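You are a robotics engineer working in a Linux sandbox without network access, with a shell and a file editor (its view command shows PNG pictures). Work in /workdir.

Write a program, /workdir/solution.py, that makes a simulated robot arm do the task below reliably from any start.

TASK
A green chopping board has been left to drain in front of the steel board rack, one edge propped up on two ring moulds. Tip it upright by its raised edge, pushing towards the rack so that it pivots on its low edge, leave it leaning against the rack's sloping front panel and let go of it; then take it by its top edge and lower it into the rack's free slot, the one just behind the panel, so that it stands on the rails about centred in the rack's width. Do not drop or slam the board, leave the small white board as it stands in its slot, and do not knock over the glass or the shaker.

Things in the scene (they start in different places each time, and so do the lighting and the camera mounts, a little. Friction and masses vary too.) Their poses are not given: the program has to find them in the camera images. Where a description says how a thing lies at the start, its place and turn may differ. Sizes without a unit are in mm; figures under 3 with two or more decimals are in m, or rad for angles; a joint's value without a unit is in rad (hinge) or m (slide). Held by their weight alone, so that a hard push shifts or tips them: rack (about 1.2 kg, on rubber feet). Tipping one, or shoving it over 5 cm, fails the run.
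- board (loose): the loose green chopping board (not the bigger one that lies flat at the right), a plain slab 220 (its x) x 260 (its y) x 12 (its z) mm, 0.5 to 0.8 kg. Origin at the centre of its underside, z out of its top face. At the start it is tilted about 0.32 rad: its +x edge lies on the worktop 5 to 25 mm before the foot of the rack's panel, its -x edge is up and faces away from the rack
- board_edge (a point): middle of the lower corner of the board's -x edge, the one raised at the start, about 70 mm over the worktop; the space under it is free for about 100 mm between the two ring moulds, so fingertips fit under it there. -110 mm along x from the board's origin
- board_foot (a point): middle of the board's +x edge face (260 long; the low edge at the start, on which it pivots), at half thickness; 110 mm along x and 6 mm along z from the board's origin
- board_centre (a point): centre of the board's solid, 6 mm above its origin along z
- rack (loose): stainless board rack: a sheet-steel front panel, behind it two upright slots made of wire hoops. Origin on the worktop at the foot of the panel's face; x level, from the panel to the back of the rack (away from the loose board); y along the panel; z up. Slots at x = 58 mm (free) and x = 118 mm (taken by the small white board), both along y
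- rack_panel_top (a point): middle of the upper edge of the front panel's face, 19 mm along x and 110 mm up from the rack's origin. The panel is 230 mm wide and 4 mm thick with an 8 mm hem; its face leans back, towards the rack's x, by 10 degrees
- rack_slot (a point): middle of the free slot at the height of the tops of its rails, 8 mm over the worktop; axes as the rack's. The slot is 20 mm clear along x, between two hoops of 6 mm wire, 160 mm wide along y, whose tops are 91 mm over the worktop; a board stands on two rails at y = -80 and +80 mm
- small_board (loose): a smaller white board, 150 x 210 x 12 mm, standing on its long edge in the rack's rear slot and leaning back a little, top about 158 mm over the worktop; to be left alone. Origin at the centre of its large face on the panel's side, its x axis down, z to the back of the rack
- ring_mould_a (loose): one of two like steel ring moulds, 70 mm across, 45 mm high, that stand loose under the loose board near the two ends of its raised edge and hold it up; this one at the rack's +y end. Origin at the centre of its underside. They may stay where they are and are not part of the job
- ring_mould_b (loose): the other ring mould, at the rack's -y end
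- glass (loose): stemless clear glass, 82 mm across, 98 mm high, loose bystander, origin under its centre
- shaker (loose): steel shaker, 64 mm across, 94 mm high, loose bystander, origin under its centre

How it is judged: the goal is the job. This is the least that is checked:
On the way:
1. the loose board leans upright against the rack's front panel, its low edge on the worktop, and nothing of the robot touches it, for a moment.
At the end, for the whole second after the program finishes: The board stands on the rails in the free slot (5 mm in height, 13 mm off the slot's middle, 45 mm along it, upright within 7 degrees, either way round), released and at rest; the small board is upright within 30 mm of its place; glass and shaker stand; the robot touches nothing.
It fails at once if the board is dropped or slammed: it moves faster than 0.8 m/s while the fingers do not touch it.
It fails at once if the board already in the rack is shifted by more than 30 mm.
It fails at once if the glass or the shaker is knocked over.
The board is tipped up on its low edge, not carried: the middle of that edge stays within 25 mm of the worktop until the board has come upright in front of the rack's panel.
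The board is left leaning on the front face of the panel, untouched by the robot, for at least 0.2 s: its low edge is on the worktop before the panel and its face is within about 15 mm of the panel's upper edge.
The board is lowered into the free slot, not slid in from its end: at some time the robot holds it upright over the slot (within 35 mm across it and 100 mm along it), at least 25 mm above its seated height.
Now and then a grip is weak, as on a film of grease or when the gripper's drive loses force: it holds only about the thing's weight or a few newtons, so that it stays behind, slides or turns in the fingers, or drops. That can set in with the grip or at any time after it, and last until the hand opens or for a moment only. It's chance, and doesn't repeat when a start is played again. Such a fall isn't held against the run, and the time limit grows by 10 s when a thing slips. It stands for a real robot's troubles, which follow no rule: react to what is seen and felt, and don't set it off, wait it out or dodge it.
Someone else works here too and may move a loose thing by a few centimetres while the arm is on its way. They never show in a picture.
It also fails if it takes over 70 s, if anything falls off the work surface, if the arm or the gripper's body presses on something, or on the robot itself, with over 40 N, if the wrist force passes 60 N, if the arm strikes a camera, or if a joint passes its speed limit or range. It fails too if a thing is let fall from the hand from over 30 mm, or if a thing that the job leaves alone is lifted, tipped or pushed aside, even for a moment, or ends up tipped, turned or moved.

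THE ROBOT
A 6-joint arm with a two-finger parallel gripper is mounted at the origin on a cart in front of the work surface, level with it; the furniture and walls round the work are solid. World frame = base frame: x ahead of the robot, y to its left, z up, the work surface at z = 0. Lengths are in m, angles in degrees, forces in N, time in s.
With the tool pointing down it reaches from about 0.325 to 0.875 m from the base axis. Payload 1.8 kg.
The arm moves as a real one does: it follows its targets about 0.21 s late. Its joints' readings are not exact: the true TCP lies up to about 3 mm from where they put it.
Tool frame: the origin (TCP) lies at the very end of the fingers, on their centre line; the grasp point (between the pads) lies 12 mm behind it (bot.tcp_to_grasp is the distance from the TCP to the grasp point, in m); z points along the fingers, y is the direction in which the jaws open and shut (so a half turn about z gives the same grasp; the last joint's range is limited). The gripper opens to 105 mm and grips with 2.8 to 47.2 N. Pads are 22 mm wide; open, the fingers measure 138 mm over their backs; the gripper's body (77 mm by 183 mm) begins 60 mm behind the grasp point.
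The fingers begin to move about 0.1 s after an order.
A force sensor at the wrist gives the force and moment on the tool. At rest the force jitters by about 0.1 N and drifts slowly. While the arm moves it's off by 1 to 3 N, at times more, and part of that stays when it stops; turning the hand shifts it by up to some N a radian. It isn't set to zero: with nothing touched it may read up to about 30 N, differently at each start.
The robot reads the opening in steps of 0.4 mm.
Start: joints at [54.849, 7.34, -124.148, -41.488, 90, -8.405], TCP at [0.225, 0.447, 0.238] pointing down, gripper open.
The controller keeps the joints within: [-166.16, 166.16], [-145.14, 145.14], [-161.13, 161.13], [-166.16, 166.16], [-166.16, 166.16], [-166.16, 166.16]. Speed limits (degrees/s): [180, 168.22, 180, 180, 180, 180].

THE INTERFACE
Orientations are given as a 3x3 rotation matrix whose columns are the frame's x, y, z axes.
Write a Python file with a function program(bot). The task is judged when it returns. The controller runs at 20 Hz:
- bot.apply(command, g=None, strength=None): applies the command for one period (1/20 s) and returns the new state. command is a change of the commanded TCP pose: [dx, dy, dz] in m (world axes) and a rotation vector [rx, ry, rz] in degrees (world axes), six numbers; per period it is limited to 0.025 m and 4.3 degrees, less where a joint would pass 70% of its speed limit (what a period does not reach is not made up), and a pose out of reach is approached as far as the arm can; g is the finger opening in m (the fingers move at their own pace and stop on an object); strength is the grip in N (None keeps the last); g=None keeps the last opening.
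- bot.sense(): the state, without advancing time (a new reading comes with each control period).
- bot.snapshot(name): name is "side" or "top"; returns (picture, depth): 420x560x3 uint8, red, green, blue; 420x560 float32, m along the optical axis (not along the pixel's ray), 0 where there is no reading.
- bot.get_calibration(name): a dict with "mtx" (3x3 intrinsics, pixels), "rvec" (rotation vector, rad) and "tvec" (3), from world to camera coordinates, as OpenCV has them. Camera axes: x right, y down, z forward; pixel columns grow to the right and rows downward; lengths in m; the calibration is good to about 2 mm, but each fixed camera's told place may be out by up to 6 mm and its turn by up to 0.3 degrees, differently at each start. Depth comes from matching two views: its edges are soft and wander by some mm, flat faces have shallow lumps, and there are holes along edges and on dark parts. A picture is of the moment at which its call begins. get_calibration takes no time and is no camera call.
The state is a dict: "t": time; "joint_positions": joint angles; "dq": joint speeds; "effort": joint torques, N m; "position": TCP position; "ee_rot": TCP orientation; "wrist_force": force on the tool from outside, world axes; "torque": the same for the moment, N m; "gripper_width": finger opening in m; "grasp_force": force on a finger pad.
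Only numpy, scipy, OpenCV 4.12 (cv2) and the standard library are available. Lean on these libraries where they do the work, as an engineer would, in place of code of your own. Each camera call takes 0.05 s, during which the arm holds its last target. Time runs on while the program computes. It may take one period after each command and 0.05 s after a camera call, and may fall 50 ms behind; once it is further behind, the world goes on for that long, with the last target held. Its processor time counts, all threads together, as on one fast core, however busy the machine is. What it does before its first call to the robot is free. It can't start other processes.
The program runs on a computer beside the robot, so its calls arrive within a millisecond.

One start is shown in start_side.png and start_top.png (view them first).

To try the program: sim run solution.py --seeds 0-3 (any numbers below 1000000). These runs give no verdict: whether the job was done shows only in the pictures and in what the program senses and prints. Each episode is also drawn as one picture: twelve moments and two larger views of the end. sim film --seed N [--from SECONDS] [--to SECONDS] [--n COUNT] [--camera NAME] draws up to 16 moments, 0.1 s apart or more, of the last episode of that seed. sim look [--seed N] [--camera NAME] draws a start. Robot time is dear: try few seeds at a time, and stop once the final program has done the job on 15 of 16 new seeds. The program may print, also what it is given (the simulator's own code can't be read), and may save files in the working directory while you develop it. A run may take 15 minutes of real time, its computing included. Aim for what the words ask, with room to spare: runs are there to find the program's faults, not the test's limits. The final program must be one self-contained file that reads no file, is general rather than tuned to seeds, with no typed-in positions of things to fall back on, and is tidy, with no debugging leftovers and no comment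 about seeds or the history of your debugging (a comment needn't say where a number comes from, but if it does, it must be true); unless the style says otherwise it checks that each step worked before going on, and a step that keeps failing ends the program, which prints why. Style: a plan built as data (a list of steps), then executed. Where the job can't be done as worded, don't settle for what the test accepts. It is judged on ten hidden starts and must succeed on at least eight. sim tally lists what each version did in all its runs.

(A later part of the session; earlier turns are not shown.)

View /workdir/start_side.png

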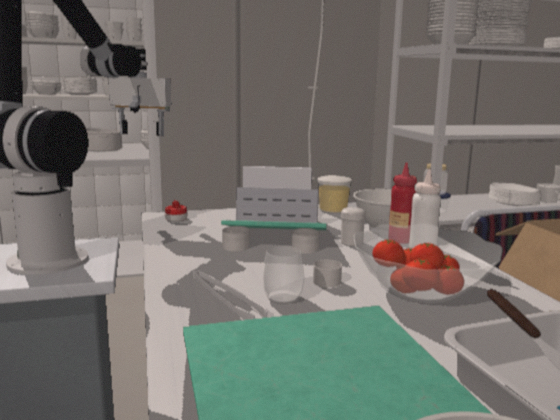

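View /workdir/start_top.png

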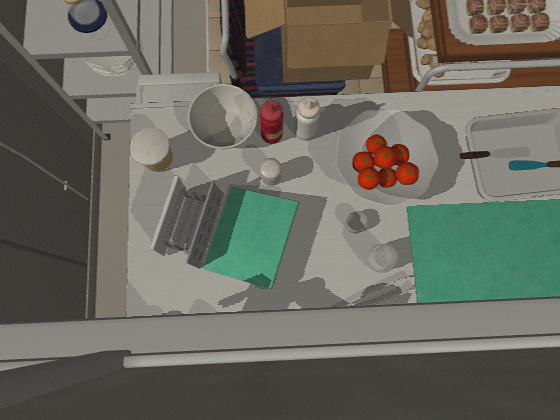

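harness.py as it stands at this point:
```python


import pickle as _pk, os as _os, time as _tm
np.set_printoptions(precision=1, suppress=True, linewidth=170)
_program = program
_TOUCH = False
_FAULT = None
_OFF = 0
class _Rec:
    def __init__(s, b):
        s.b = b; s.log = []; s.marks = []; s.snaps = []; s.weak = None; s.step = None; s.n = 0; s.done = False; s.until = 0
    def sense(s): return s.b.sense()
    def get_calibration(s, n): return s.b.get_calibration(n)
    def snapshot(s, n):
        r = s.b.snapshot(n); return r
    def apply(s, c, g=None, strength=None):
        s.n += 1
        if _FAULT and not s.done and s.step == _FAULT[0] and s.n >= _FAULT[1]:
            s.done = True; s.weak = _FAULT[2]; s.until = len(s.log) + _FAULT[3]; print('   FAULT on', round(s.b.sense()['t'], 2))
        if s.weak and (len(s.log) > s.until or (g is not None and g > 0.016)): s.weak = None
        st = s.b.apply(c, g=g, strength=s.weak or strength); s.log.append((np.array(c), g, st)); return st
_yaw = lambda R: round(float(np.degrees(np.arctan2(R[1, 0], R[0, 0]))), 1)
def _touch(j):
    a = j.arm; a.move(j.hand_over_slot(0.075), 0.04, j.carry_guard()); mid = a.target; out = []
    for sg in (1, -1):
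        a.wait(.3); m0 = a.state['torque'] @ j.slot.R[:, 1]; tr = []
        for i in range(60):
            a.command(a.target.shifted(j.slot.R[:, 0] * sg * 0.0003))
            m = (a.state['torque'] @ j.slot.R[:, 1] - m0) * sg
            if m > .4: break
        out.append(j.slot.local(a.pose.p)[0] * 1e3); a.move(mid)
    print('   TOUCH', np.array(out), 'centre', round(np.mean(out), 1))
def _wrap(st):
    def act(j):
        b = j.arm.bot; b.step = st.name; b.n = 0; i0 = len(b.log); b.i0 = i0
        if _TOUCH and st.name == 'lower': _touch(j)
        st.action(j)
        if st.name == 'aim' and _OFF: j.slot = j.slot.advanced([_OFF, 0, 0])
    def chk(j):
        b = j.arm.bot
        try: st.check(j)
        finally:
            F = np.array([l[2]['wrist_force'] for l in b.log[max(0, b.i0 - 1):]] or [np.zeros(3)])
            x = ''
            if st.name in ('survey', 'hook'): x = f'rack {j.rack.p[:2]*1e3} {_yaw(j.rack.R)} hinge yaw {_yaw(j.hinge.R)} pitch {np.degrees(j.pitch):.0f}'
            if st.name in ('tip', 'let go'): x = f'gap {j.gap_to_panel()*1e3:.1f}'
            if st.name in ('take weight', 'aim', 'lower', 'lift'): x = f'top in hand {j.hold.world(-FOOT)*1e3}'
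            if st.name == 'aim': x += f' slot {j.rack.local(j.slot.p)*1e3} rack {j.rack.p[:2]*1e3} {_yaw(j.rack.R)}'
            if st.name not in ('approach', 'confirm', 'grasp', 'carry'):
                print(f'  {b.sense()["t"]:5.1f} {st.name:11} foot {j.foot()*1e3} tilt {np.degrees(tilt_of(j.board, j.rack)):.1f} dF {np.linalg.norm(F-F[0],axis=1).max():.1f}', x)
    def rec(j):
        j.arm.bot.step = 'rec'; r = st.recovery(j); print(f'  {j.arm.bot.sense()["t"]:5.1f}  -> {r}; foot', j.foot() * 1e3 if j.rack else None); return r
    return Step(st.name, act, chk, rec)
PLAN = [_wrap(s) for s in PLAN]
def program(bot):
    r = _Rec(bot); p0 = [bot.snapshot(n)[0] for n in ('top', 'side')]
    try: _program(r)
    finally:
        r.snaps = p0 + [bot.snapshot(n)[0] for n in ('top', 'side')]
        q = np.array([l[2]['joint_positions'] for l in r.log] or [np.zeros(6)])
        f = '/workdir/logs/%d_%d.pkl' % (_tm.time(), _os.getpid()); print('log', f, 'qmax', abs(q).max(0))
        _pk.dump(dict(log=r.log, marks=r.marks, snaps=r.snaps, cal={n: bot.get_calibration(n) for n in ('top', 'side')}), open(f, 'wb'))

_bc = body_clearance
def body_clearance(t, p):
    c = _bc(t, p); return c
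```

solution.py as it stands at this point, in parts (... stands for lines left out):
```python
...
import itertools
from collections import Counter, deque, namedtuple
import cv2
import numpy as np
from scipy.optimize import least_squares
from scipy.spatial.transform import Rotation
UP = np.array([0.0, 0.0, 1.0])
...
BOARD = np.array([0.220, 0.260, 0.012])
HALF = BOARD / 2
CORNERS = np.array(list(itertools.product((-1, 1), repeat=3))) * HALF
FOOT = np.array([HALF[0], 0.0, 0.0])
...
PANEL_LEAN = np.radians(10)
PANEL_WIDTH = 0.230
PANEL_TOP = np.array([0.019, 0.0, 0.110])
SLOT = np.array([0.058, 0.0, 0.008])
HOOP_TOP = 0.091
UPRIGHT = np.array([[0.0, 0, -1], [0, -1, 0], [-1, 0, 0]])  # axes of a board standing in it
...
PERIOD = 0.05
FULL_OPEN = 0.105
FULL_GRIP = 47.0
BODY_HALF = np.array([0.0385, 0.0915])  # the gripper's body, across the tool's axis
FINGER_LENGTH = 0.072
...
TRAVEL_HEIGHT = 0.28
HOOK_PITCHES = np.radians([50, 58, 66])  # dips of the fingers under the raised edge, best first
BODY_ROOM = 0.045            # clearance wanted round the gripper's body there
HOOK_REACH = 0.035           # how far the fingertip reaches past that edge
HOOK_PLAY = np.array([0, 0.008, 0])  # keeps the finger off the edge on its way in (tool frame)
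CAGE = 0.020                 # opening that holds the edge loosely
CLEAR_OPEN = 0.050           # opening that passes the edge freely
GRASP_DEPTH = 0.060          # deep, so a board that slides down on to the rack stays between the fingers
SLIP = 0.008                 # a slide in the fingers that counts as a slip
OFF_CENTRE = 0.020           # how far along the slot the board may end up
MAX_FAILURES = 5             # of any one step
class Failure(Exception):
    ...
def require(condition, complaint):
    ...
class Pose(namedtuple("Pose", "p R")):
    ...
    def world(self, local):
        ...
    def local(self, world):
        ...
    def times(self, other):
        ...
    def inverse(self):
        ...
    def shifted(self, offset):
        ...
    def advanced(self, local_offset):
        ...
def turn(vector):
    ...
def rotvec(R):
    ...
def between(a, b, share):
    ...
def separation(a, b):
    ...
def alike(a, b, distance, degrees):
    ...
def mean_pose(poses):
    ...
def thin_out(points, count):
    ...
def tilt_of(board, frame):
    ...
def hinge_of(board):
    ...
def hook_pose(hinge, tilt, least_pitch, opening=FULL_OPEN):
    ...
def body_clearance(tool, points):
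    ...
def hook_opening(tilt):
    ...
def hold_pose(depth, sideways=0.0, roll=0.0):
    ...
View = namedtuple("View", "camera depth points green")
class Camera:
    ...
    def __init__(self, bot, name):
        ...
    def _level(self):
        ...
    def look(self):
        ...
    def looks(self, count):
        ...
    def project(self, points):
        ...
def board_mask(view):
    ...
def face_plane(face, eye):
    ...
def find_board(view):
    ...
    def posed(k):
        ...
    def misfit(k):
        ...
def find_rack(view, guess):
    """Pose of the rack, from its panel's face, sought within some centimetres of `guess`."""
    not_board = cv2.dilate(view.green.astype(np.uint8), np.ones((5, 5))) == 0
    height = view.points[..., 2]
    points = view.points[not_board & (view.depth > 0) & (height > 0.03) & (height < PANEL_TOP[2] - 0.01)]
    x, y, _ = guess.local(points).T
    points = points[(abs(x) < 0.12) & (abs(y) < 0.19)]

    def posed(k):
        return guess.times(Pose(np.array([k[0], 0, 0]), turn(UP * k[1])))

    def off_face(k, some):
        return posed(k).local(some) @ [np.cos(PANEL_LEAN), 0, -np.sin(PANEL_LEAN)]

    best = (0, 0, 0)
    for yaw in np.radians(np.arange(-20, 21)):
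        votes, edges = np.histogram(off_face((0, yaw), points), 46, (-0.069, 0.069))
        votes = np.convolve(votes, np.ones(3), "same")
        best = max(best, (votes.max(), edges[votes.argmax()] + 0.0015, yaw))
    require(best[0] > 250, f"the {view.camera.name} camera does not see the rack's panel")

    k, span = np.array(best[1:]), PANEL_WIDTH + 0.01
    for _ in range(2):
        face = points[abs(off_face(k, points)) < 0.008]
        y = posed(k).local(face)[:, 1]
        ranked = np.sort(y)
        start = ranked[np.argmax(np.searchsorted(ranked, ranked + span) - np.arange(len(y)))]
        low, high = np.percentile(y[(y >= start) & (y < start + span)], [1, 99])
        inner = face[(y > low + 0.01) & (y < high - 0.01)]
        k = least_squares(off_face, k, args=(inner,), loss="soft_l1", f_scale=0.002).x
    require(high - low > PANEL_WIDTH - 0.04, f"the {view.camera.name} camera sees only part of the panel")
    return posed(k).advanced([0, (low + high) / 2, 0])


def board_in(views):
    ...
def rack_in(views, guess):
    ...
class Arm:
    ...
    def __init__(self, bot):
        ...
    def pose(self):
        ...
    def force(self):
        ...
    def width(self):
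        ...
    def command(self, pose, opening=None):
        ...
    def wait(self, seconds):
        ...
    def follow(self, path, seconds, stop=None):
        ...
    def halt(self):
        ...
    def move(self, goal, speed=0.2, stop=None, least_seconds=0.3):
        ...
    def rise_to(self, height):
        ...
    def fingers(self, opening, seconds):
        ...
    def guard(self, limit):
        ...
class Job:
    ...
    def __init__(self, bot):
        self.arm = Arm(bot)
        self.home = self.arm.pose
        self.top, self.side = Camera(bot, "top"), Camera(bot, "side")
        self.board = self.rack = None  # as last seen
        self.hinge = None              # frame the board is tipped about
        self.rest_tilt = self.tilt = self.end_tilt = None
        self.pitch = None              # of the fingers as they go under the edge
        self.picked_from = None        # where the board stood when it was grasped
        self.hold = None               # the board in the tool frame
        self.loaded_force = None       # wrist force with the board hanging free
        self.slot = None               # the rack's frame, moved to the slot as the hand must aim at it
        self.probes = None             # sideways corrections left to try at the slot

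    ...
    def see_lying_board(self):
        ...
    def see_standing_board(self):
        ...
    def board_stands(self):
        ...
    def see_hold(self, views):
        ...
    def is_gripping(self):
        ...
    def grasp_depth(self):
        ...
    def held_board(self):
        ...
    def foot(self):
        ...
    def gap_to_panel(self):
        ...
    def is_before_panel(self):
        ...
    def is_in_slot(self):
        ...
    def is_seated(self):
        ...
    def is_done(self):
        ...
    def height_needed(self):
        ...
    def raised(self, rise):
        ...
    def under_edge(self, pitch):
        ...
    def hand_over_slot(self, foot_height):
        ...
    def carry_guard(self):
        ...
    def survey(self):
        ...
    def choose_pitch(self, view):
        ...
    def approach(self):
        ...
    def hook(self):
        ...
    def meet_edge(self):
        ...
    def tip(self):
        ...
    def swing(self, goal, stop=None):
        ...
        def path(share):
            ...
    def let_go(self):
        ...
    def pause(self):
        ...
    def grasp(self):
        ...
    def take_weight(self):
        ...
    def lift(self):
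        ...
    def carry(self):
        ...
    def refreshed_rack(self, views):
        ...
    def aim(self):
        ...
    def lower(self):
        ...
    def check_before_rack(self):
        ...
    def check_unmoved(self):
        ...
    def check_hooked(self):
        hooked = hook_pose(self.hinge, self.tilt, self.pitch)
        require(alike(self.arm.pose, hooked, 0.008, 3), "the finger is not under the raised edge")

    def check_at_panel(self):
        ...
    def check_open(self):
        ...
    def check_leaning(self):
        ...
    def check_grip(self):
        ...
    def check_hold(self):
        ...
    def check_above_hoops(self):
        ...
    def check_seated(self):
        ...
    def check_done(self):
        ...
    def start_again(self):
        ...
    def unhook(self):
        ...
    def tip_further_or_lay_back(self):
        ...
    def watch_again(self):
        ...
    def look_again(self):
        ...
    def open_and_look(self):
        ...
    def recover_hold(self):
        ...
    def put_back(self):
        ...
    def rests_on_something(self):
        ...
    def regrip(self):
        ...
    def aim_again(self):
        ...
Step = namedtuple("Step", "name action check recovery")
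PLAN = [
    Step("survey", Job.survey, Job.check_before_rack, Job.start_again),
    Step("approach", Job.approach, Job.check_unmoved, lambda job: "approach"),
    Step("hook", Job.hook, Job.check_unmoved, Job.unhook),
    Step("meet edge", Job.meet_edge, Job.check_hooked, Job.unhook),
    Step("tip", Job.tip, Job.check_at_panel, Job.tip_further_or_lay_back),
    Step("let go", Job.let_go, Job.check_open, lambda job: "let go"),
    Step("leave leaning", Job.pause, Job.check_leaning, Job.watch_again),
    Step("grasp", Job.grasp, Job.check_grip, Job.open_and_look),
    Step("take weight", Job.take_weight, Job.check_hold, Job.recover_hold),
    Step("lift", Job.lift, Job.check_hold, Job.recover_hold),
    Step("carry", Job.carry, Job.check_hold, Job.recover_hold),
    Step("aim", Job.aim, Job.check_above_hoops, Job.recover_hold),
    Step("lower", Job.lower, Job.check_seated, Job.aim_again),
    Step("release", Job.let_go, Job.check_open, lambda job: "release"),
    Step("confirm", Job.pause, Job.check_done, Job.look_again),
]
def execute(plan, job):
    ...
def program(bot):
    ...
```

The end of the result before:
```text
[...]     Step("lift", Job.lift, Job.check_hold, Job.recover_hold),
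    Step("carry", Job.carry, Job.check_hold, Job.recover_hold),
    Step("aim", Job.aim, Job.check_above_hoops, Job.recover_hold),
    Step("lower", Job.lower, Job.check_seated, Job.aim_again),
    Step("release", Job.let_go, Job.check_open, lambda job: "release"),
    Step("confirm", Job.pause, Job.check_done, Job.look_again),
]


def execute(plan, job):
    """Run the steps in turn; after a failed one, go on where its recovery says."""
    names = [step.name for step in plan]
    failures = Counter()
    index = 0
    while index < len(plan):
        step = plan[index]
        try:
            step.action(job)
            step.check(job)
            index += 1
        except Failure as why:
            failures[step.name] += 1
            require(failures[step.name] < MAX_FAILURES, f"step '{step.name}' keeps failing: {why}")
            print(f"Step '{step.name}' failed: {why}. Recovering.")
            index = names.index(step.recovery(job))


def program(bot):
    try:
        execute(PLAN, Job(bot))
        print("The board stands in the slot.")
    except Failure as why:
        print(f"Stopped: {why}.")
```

```bash
cd /workdir; sed -i 's/"the finger is not under the raised edge"/"the hand has not got to the raised edge"/; s/sideways corrections left to try at the slot/sideways corrections to try in turn at the slot/; s/best\[0\] > 250/best[0] > 150/' solution.py
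sed -i "s/('approach', 'confirm', 'grasp', 'carry')/('approach', 'meet edge', 'let go', 'release', 'grasp', 'carry')/; s/('tip', 'let go')/('tip', 'leave leaning')/" harness.py
./mk "
_cp=Job.choose_pitch
def _f(j,v):
    _cp(j,v); o=j.hinge.R@[0.025,0.02,0]; j.hinge=j.hinge.shifted(o); j.board=j.board.shifted(o)
Job.choose_pitch=_f
_sw=Job.swing; _n=[0]
def _g(j,goal,stop=None):
    _n[0]+=1
    if _n[0]==1: return _sw(j,goal,lambda: j.tilt>0.9)
    if _n[0]==3: return _sw(j,np.radians(89.9) if False else goal-np.radians(7),stop)
    return _sw(j,goal,stop)
Job.swing=_g
" d1.py; sim run d1.py --seeds 204
```

```text
seed 204: ran (11.95 s)
  peaks (forces smoothed over 0.04 s; joint_speed as a share of its limit): {'wrist_N': 1.49, 'joint_speed': 0.16}
  printed:
        0.6 survey      foot [14.4  6.3  4.2] tilt 18.4 dF 0.0 rack [607.5  93.2] 68.9 hinge yaw 67.8 pitch 66
    Step 'survey' failed: the board does not lie in front of the rack's panel. Recovering.
        2.7  -> survey; foot [14.4  6.3  4.2]
        3.0 survey      foot [14.3  6.7  4.8] tilt 18.2 dF 0.0 rack [607.9  93.3] 69.2 hinge yaw 67.8 pitch 50
    Step 'survey' failed: the board does not lie in front of the rack's panel. Recovering.
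        5.2  -> survey; foot [14.3  6.7  4.8]
        5.5 survey      foot [14.6  6.4  5. ] tilt 18.1 dF 0.0 rack [607.5  93.2] 68.9 hinge yaw 67.8 pitch 50
    Step 'survey' failed: the board does not lie in front of the rack's panel. Recovering.
        7.7  -> survey; foot [14.6  6.4  5. ]
        8.1 survey      foot [14.2  6.5  5. ] tilt 18.0 dF 0.0 rack [607.8  93.5] 69.4 hinge yaw 67.8 pitch 50
    Step 'survey' failed: the board does not lie in front of the rack's panel. Recovering.
       10.2  -> survey; foot [14.2  6.5  5. ]
       10.6 survey      foot [14.4  6.8  4.7] tilt 18.3 dF 0.0 rack [608.   93.1] 69.2 hinge yaw 67.8 pitch 50
    Stopped: step 'survey' keeps failing: the board does not lie in front of the rack's panel.
    log /workdir/logs/1799222870_2136.pkl qmax [ 54.9   7.4 124.2  41.5  90.    8.4]
seed 204 drawn, picture: /workdir/pics/film_56_204.png
1 run
```

```bash
cd /workdir; sed -i 's/\[0.025,0.02,0\]/[-0.025,0.02,0]/' d1.py; sim run d1.py --seeds 204
```

```text
seed 204: ran (50.55 s)
  peaks (forces smoothed over 0.04 s; joint_speed as a share of its limit): {'wrist_N': 8.51, 'joint_speed': 0.31}
  printed:
        0.6 survey      foot [-35.5   7.3   4.2] tilt 18.4 dF 0.0 rack [607.5  93.2] 68.9 hinge yaw 67.8 pitch 66
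    Step 'approach' failed: the board has moved. Recovering.
        5.3  -> approach; foot [-10.9 -13.1   5.1]
        8.2 hook        foot [-11.6 -13.3   5.5] tilt 17.8 dF 1.2 rack [607.3  93.7] 68.8 hinge yaw 68.0 pitch 66
    Step 'tip' failed: the board resisted being tipped. Recovering.
       17.9  -> approach; foot [ -9.7 -13.7   5.4]
       20.7 hook        foot [ -9.7 -12.9   4.7] tilt 18.1 dF 1.5 rack [607.7  93.2] 69.3 hinge yaw 68.0 pitch 66
       26.9 tip         foot [ -6.  -13.3   0.1] tilt 90.7 dF 3.3 gap 17.4
    Step 'tip' failed: the board has not reached the panel. Recovering.
       27.0  -> tip; foot [ -5.7 -13.3   0.2]
       28.6 tip         foot [ -5.6 -13.1   0.2] tilt 99.6 dF 1.6 gap -0.2
       31.5 leave leaning foot [ -5.9 -12.9   0.5] tilt 99.6 dF 0.4 gap 0.2
       36.0 take weight foot [ -8.7 -12.8  13.2] tilt 98.9 dF 6.4 top in hand [ -0.7   0.  -58.6]
       37.6 lift        foot [ -9.3 -13.6 127.3] tilt 99.5 dF 1.8 top in hand [ -0.2   0.  -58.9]
       39.8 aim         foot [ 58.9   0.2 128.8] tilt 89.9 dF 0.0 top in hand [ -0.7   0.  -59.5] slot [58. -0.  0.] rack [607.3  92.2] 68.8
       46.3 lower       foot [60.4  0.   8.7] tilt 89.2 dF 14.1 top in hand [ -0.1   0.  -59.6]
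       49.1 confirm     foot [60.1  0.5  8.6] tilt 89.6 dF 0.5 
    The board stands in the slot.
    log /workdir/logs/1799222958_2171.pkl qmax [ 54.8  42.6 139.2  77.2 114.   29.2]
seed 204 drawn, picture: /workdir/pics/film_57_204.png
1 run
```

```bash
cd /workdir; md5sum solution.py; sim run solution.py --seeds 1000-1007
```

```text
b659d13ffb09926b90ca64a2eb44d8e4  solution.py
seed 1000: ran (35.75 s)
  peaks (forces smoothed over 0.04 s; joint_speed as a share of its limit): {'wrist_N': 6.91, 'joint_speed': 0.32}; upsets: ['glass was moved 30 mm at 5.6 s']
  printed:
    The board stands in the slot.
seed 1001: ran (36.2 s)
  peaks (forces smoothed over 0.04 s; joint_speed as a share of its limit): {'wrist_N': 8.72, 'joint_speed': 0.32}; upsets: ['glass was moved 31 mm at 5.0 s']
  printed:
    The board stands in the slot.
seed 1002: ran (35.9 s, 0.05 s of it while the program computed)
  peaks (forces smoothed over 0.04 s; joint_speed as a share of its limit): {'wrist_N': 8.2, 'joint_speed': 0.34}
  printed:
    The board stands in the slot.
seed 1003: ran (35.85 s, 0.05 s of it while the program computed)
  peaks (forces smoothed over 0.04 s; joint_speed as a share of its limit): {'wrist_N': 7.35, 'joint_speed': 0.33}; upsets: ['glass was moved 34 mm at 4.6 s']
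  printed:
    The board stands in the slot.
seed 1004: ran (36.11 s, 0.06 s of it while the program computed)
  peaks (forces smoothed over 0.04 s; joint_speed as a share of its limit): {'wrist_N': 12.71, 'joint_speed': 0.37}; upsets: ['glass was moved 32 mm at 4.7 s']
  printed:
    The board stands in the slot.
seed 1005: ran (35.9 s, 0.05 s of it while the program computed)
  peaks (forces smoothed over 0.04 s; joint_speed as a share of its limit): {'wrist_N': 8.28, 'joint_speed': 0.33}
  printed:
    The board stands in the slot.
seed 1006: ran (36.01 s, 0.06 s of it while the program computed)
  peaks (forces smoothed over 0.04 s; joint_speed as a share of its limit): {'wrist_N': 6.57, 'joint_speed': 0.33}
  printed:
    The board stands in the slot.
seed 1007: ran (35.95 s, 0.05 s of it while the program computed)
  peaks (forces smoothed over 0.04 s; joint_speed as a share of its limit): {'wrist_N': 10.06, 'joint_speed': 0.33}; upsets: ['glass was moved 19 mm at 4.0 s']
  printed:
    The board stands in the slot.
seed 1000 drawn, picture: /workdir/pics/film_65_1000.png
seed 1001 drawn, picture: /workdir/pics/film_65_1001.png
seed 1002 drawn, picture: /workdir/pics/film_65_1002.png
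seed 1003 drawn, picture: /workdir/pics/film_65_1003.png
seed 1004 drawn, picture: /workdir/pics/film_65_1004.png
seed 1005 drawn, picture: /workdir/pics/film_65_1005.png
seed 1006 drawn, picture: /workdir/pics/film_65_1006.png
seed 1007 drawn, picture: /workdir/pics/film_65_1007.png
8 run
```

```bash
cd /workdir; sim run solution.py --seeds 1008-1015; cat > mont.py <<'E'
import cv2,glob,numpy as np
for n,rg in(('a',range(1000,1008)),('b',range(1008,1016))):
    T=[]
    for s in rg:
        im=cv2.imread(glob.glob('pics/film_*_%d.png'%s)[-1])
        lean=cv2.resize(im[245:400,370:525],(300,300))
        t=np.hstack([lean,im[745:1045,120:450],im[755:1055,760:1080]]).copy();cv2.putText(t,str(s),(5,20),0,.7,(0,255,255),2);T.append(t)
    cv2.imwrite('m%s.png'%n,np.vstack([np.hstack(T[i:i+2]) for i in range(0,8,2)]))
E
python3 mont.py
```

View /workdir/ma.png

View /workdir/mb.png

```text
seed 1008: ran (36.17 s, 0.07 s of it while the program computed)
  peaks (forces smoothed over 0.04 s; joint_speed as a share of its limit): {'wrist_N': 8.18, 'joint_speed': 0.32}; upsets: ['glass was moved 19 mm at 4.7 s']
  printed:
    The board stands in the slot.
seed 1009: ran (35.97 s, 0.07 s of it while the program computed)
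  peaks (forces smoothed over 0.04 s; joint_speed as a share of its limit): {'wrist_N': 10.55, 'joint_speed': 0.33}
  printed:
    The board stands in the slot.
seed 1010: ran (36.26 s, 0.06 s of it while the program computed)
  peaks (forces smoothed over 0.04 s; joint_speed as a share of its limit): {'wrist_N': 6.35, 'joint_speed': 0.32}
  printed:
    The board stands in the slot.
seed 1011: ran (35.9 s, 0.05 s of it while the program computed)
  peaks (forces smoothed over 0.04 s; joint_speed as a share of its limit): {'wrist_N': 8.49, 'joint_speed': 0.28}; upsets: ['glass was moved 32 mm at 4.8 s']
  printed:
    The board stands in the slot.
seed 1012: ran (35.91 s, 0.06 s of it while the program computed)
  peaks (forces smoothed over 0.04 s; joint_speed as a share of its limit): {'wrist_N': 8.16, 'joint_speed': 0.33}
  printed:
    The board stands in the slot.
seed 1013: ran (35.7 s, 0.05 s of it while the program computed)
  peaks (forces smoothed over 0.04 s; joint_speed as a share of its limit): {'wrist_N': 6.9, 'joint_speed': 0.33}; upsets: ['glass was moved 30 mm at 4.8 s']
  printed:
    The board stands in the slot.
seed 1014: ran (35.55 s, 0.05 s of it while the program computed)
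  peaks (forces smoothed over 0.04 s; joint_speed as a share of its limit): {'wrist_N': 8.38, 'joint_speed': 0.3}
  printed:
    The board stands in the slot.
seed 1015: ran (35.91 s, 0.06 s of it while the program computed)
  peaks (forces smoothed over 0.04 s; joint_speed as a share of its limit): {'wrist_N': 8.95, 'joint_speed': 0.34}
  printed:
    The board stands in the slot.
seed 1008 drawn, picture: /workdir/pics/film_73_1008.png
seed 1009 drawn, picture: /workdir/pics/film_73_1009.png
seed 1010 drawn, picture: /workdir/pics/film_73_1010.png
seed 1011 drawn, picture: /workdir/pics/film_73_1011.png
seed 1012 drawn, picture: /workdir/pics/film_73_1012.png
seed 1013 drawn, picture: /workdir/pics/film_73_1013.png
seed 1014 drawn, picture: /workdir/pics/film_73_1014.png
seed 1015 drawn, picture: /workdir/pics/film_73_1015.png
8 run
```

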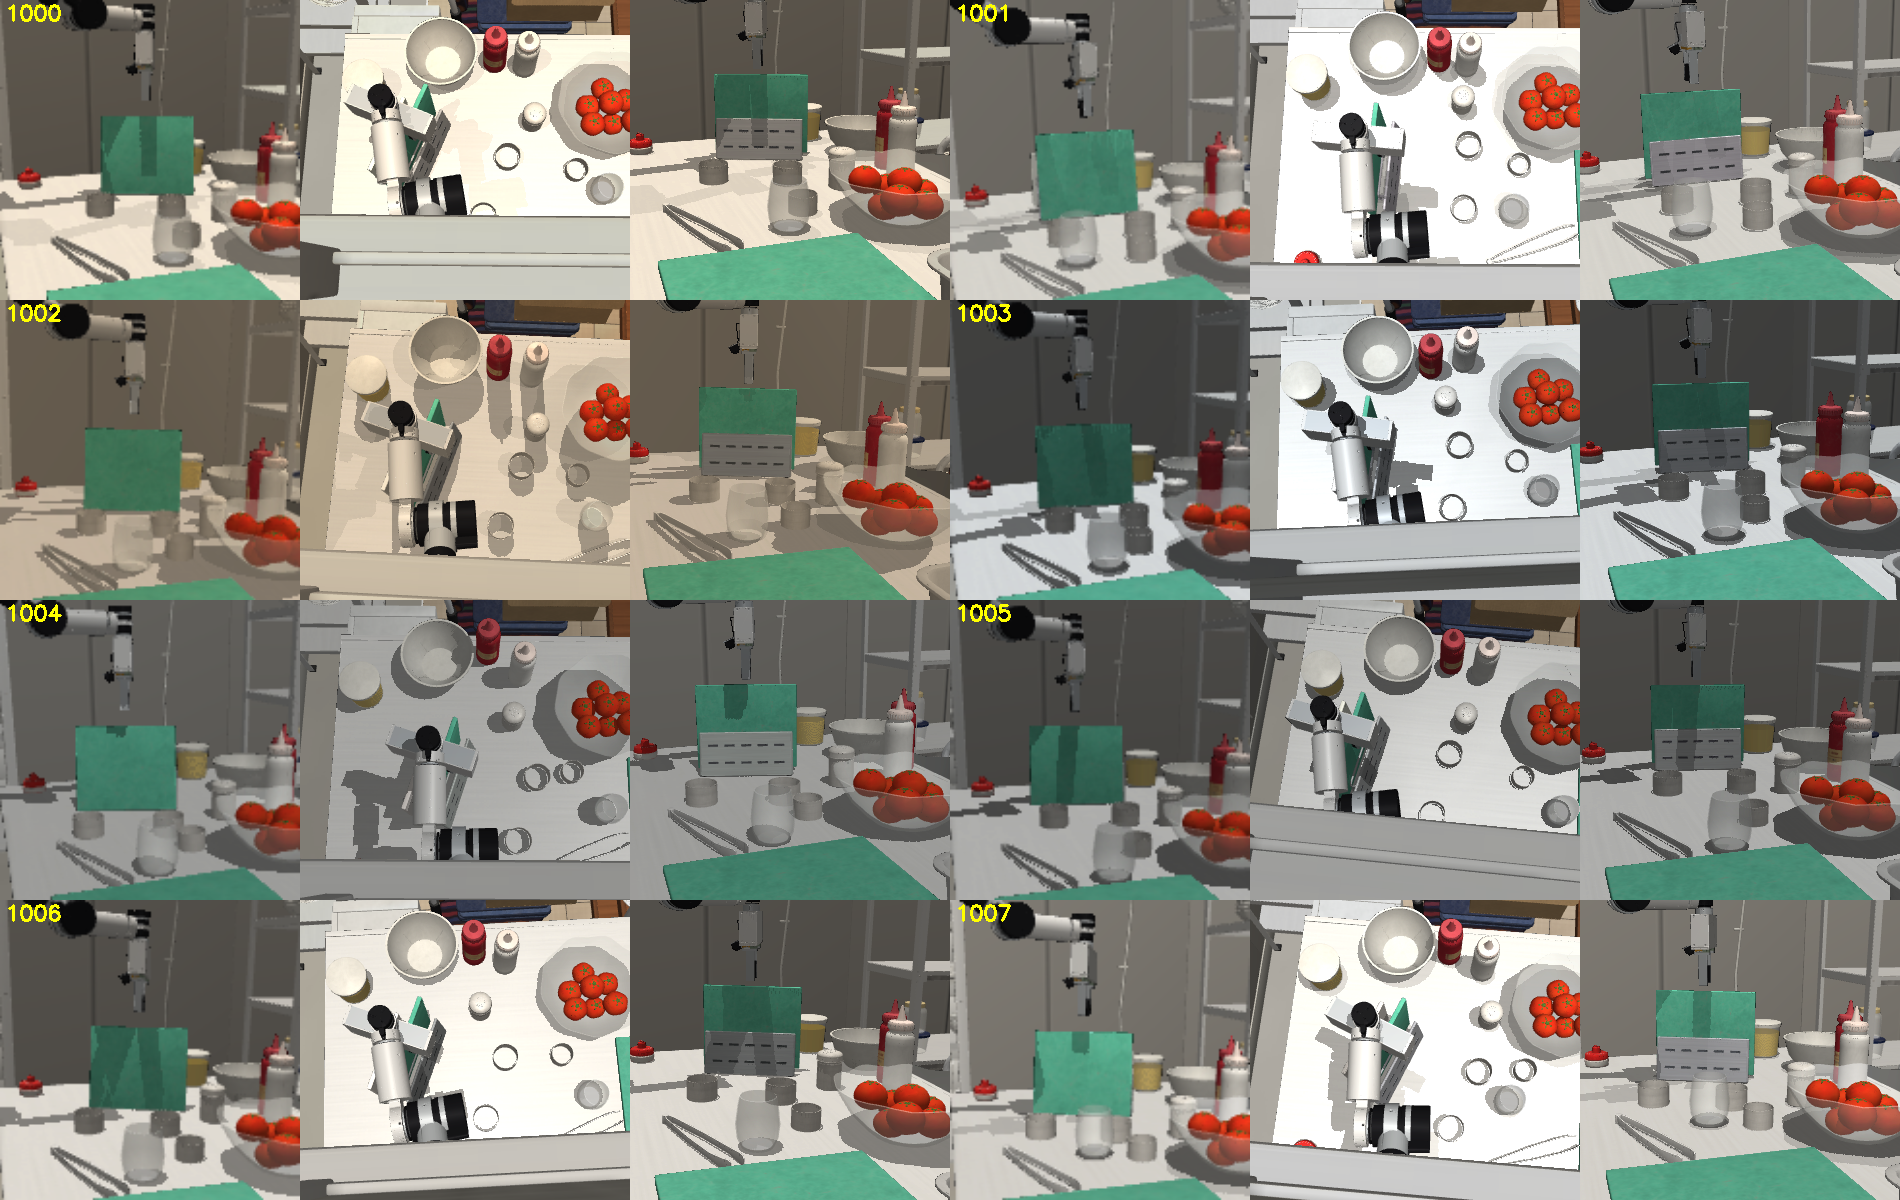

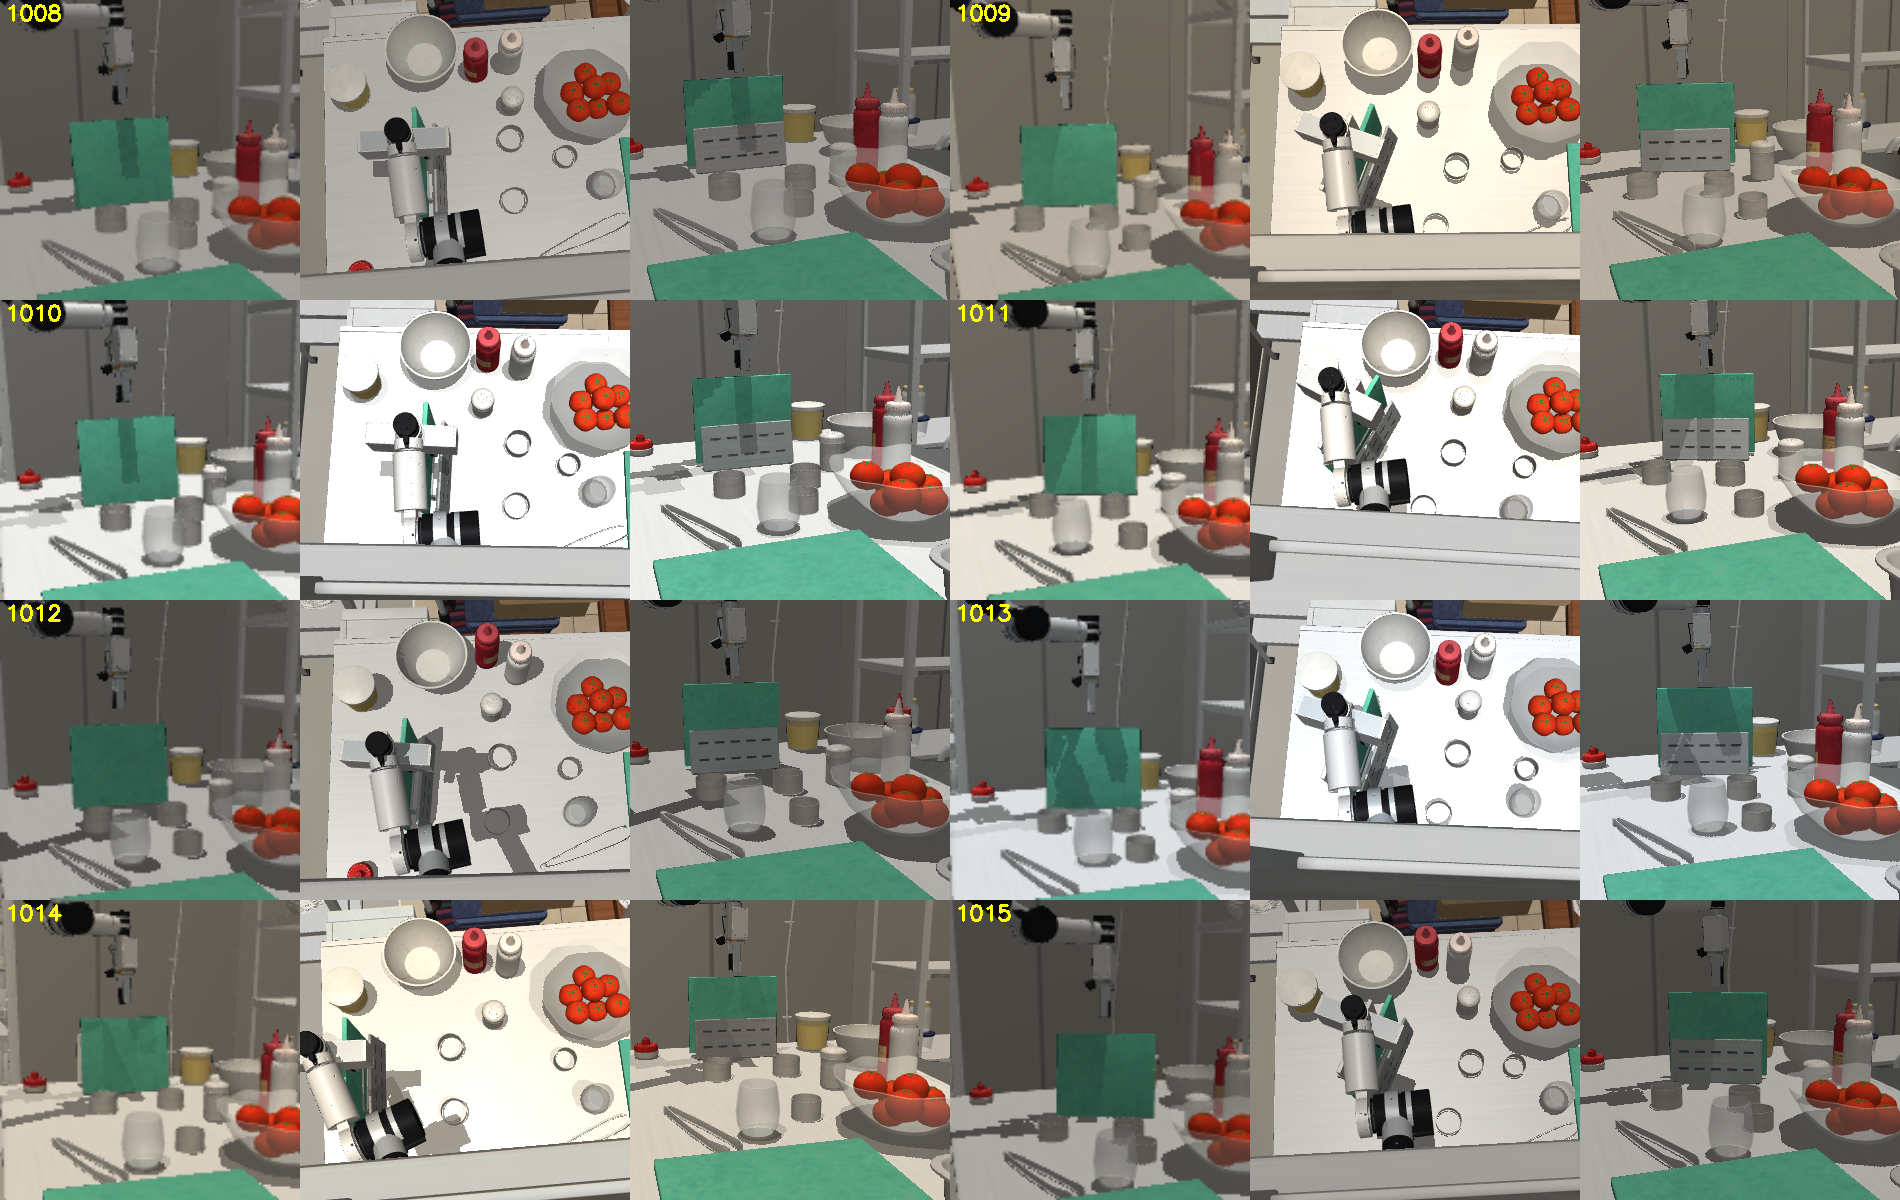

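```bash
cd /workdir; sim tally | tail -40; md5sum solution.py; mkdir -p dev && mv act.py ba.py d?.py dev.py harness.py kin.py lg.py mk mont.py perc.py probe*.py t?.py v*.py ?.png m?.png data logs dev/; rm -rf __pycache__; ls; grep -nE "open\(|seed|pickle" solution.py
```

```text
versions 1-12: 46 runs
version 13, d1.py: 1 runs, on seeds 200; peak wrist force 14 N, highest fall 33 mm, largest shift of a thing to be left alone 4 mm
version 14, d2.py: 1 runs, on seeds 203; peak wrist force 14 N, highest fall 45 mm, largest shift of a thing to be left alone 9 mm
version 15, d1.py: 1 runs, on seeds 200; peak wrist force 14 N, highest fall 42 mm, largest shift of a thing to be left alone 12 mm
version 16, d3.py: 1 runs, on seeds 102; peak wrist force 8 N, highest fall 72 mm, largest shift of a thing to be left alone 5 mm
version 17, d4.py: 1 runs, on seeds 5; peak wrist force 11 N, highest fall 0 mm, largest shift of a thing to be left alone 5 mm
version 18, d4.py: 1 runs, on seeds 202; peak wrist force 10 N, highest fall 0 mm, largest shift of a thing to be left alone 5 mm
version 19, d1.py: 1 runs, on seeds 200; peak wrist force 8 N, highest fall 42 mm, largest shift of a thing to be left alone 5 mm
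version 20, d2.py: 1 runs, on seeds 203; peak wrist force 10 N, highest fall 45 mm, largest shift of a thing to be left alone 6 mm
version 21, d3.py: 1 runs, on seeds 201; peak wrist force 10 N, highest fall 0 mm, largest shift of a thing to be left alone 5 mm
version 22, d1.py: 1 runs, on seeds 204; peak wrist force 2 N, highest fall 0 mm, largest shift of a thing to be left alone 5 mm
version 23, d1.py: 1 runs, on seeds 204; peak wrist force 8 N, highest fall 0 mm, largest shift of a thing to be left alone 5 mm
version 24, solution.py as it stands: 16 runs, on seeds 1000-1015; peak wrist force 13 N, highest fall 0 mm, largest shift of a thing to be left alone 5 mm
b659d13ffb09926b90ca64a2eb44d8e4  solution.py
dev
pics
solution.py
start_side.png
start_top.png
549:        self.check_open()
626:    def check_open(self):
```

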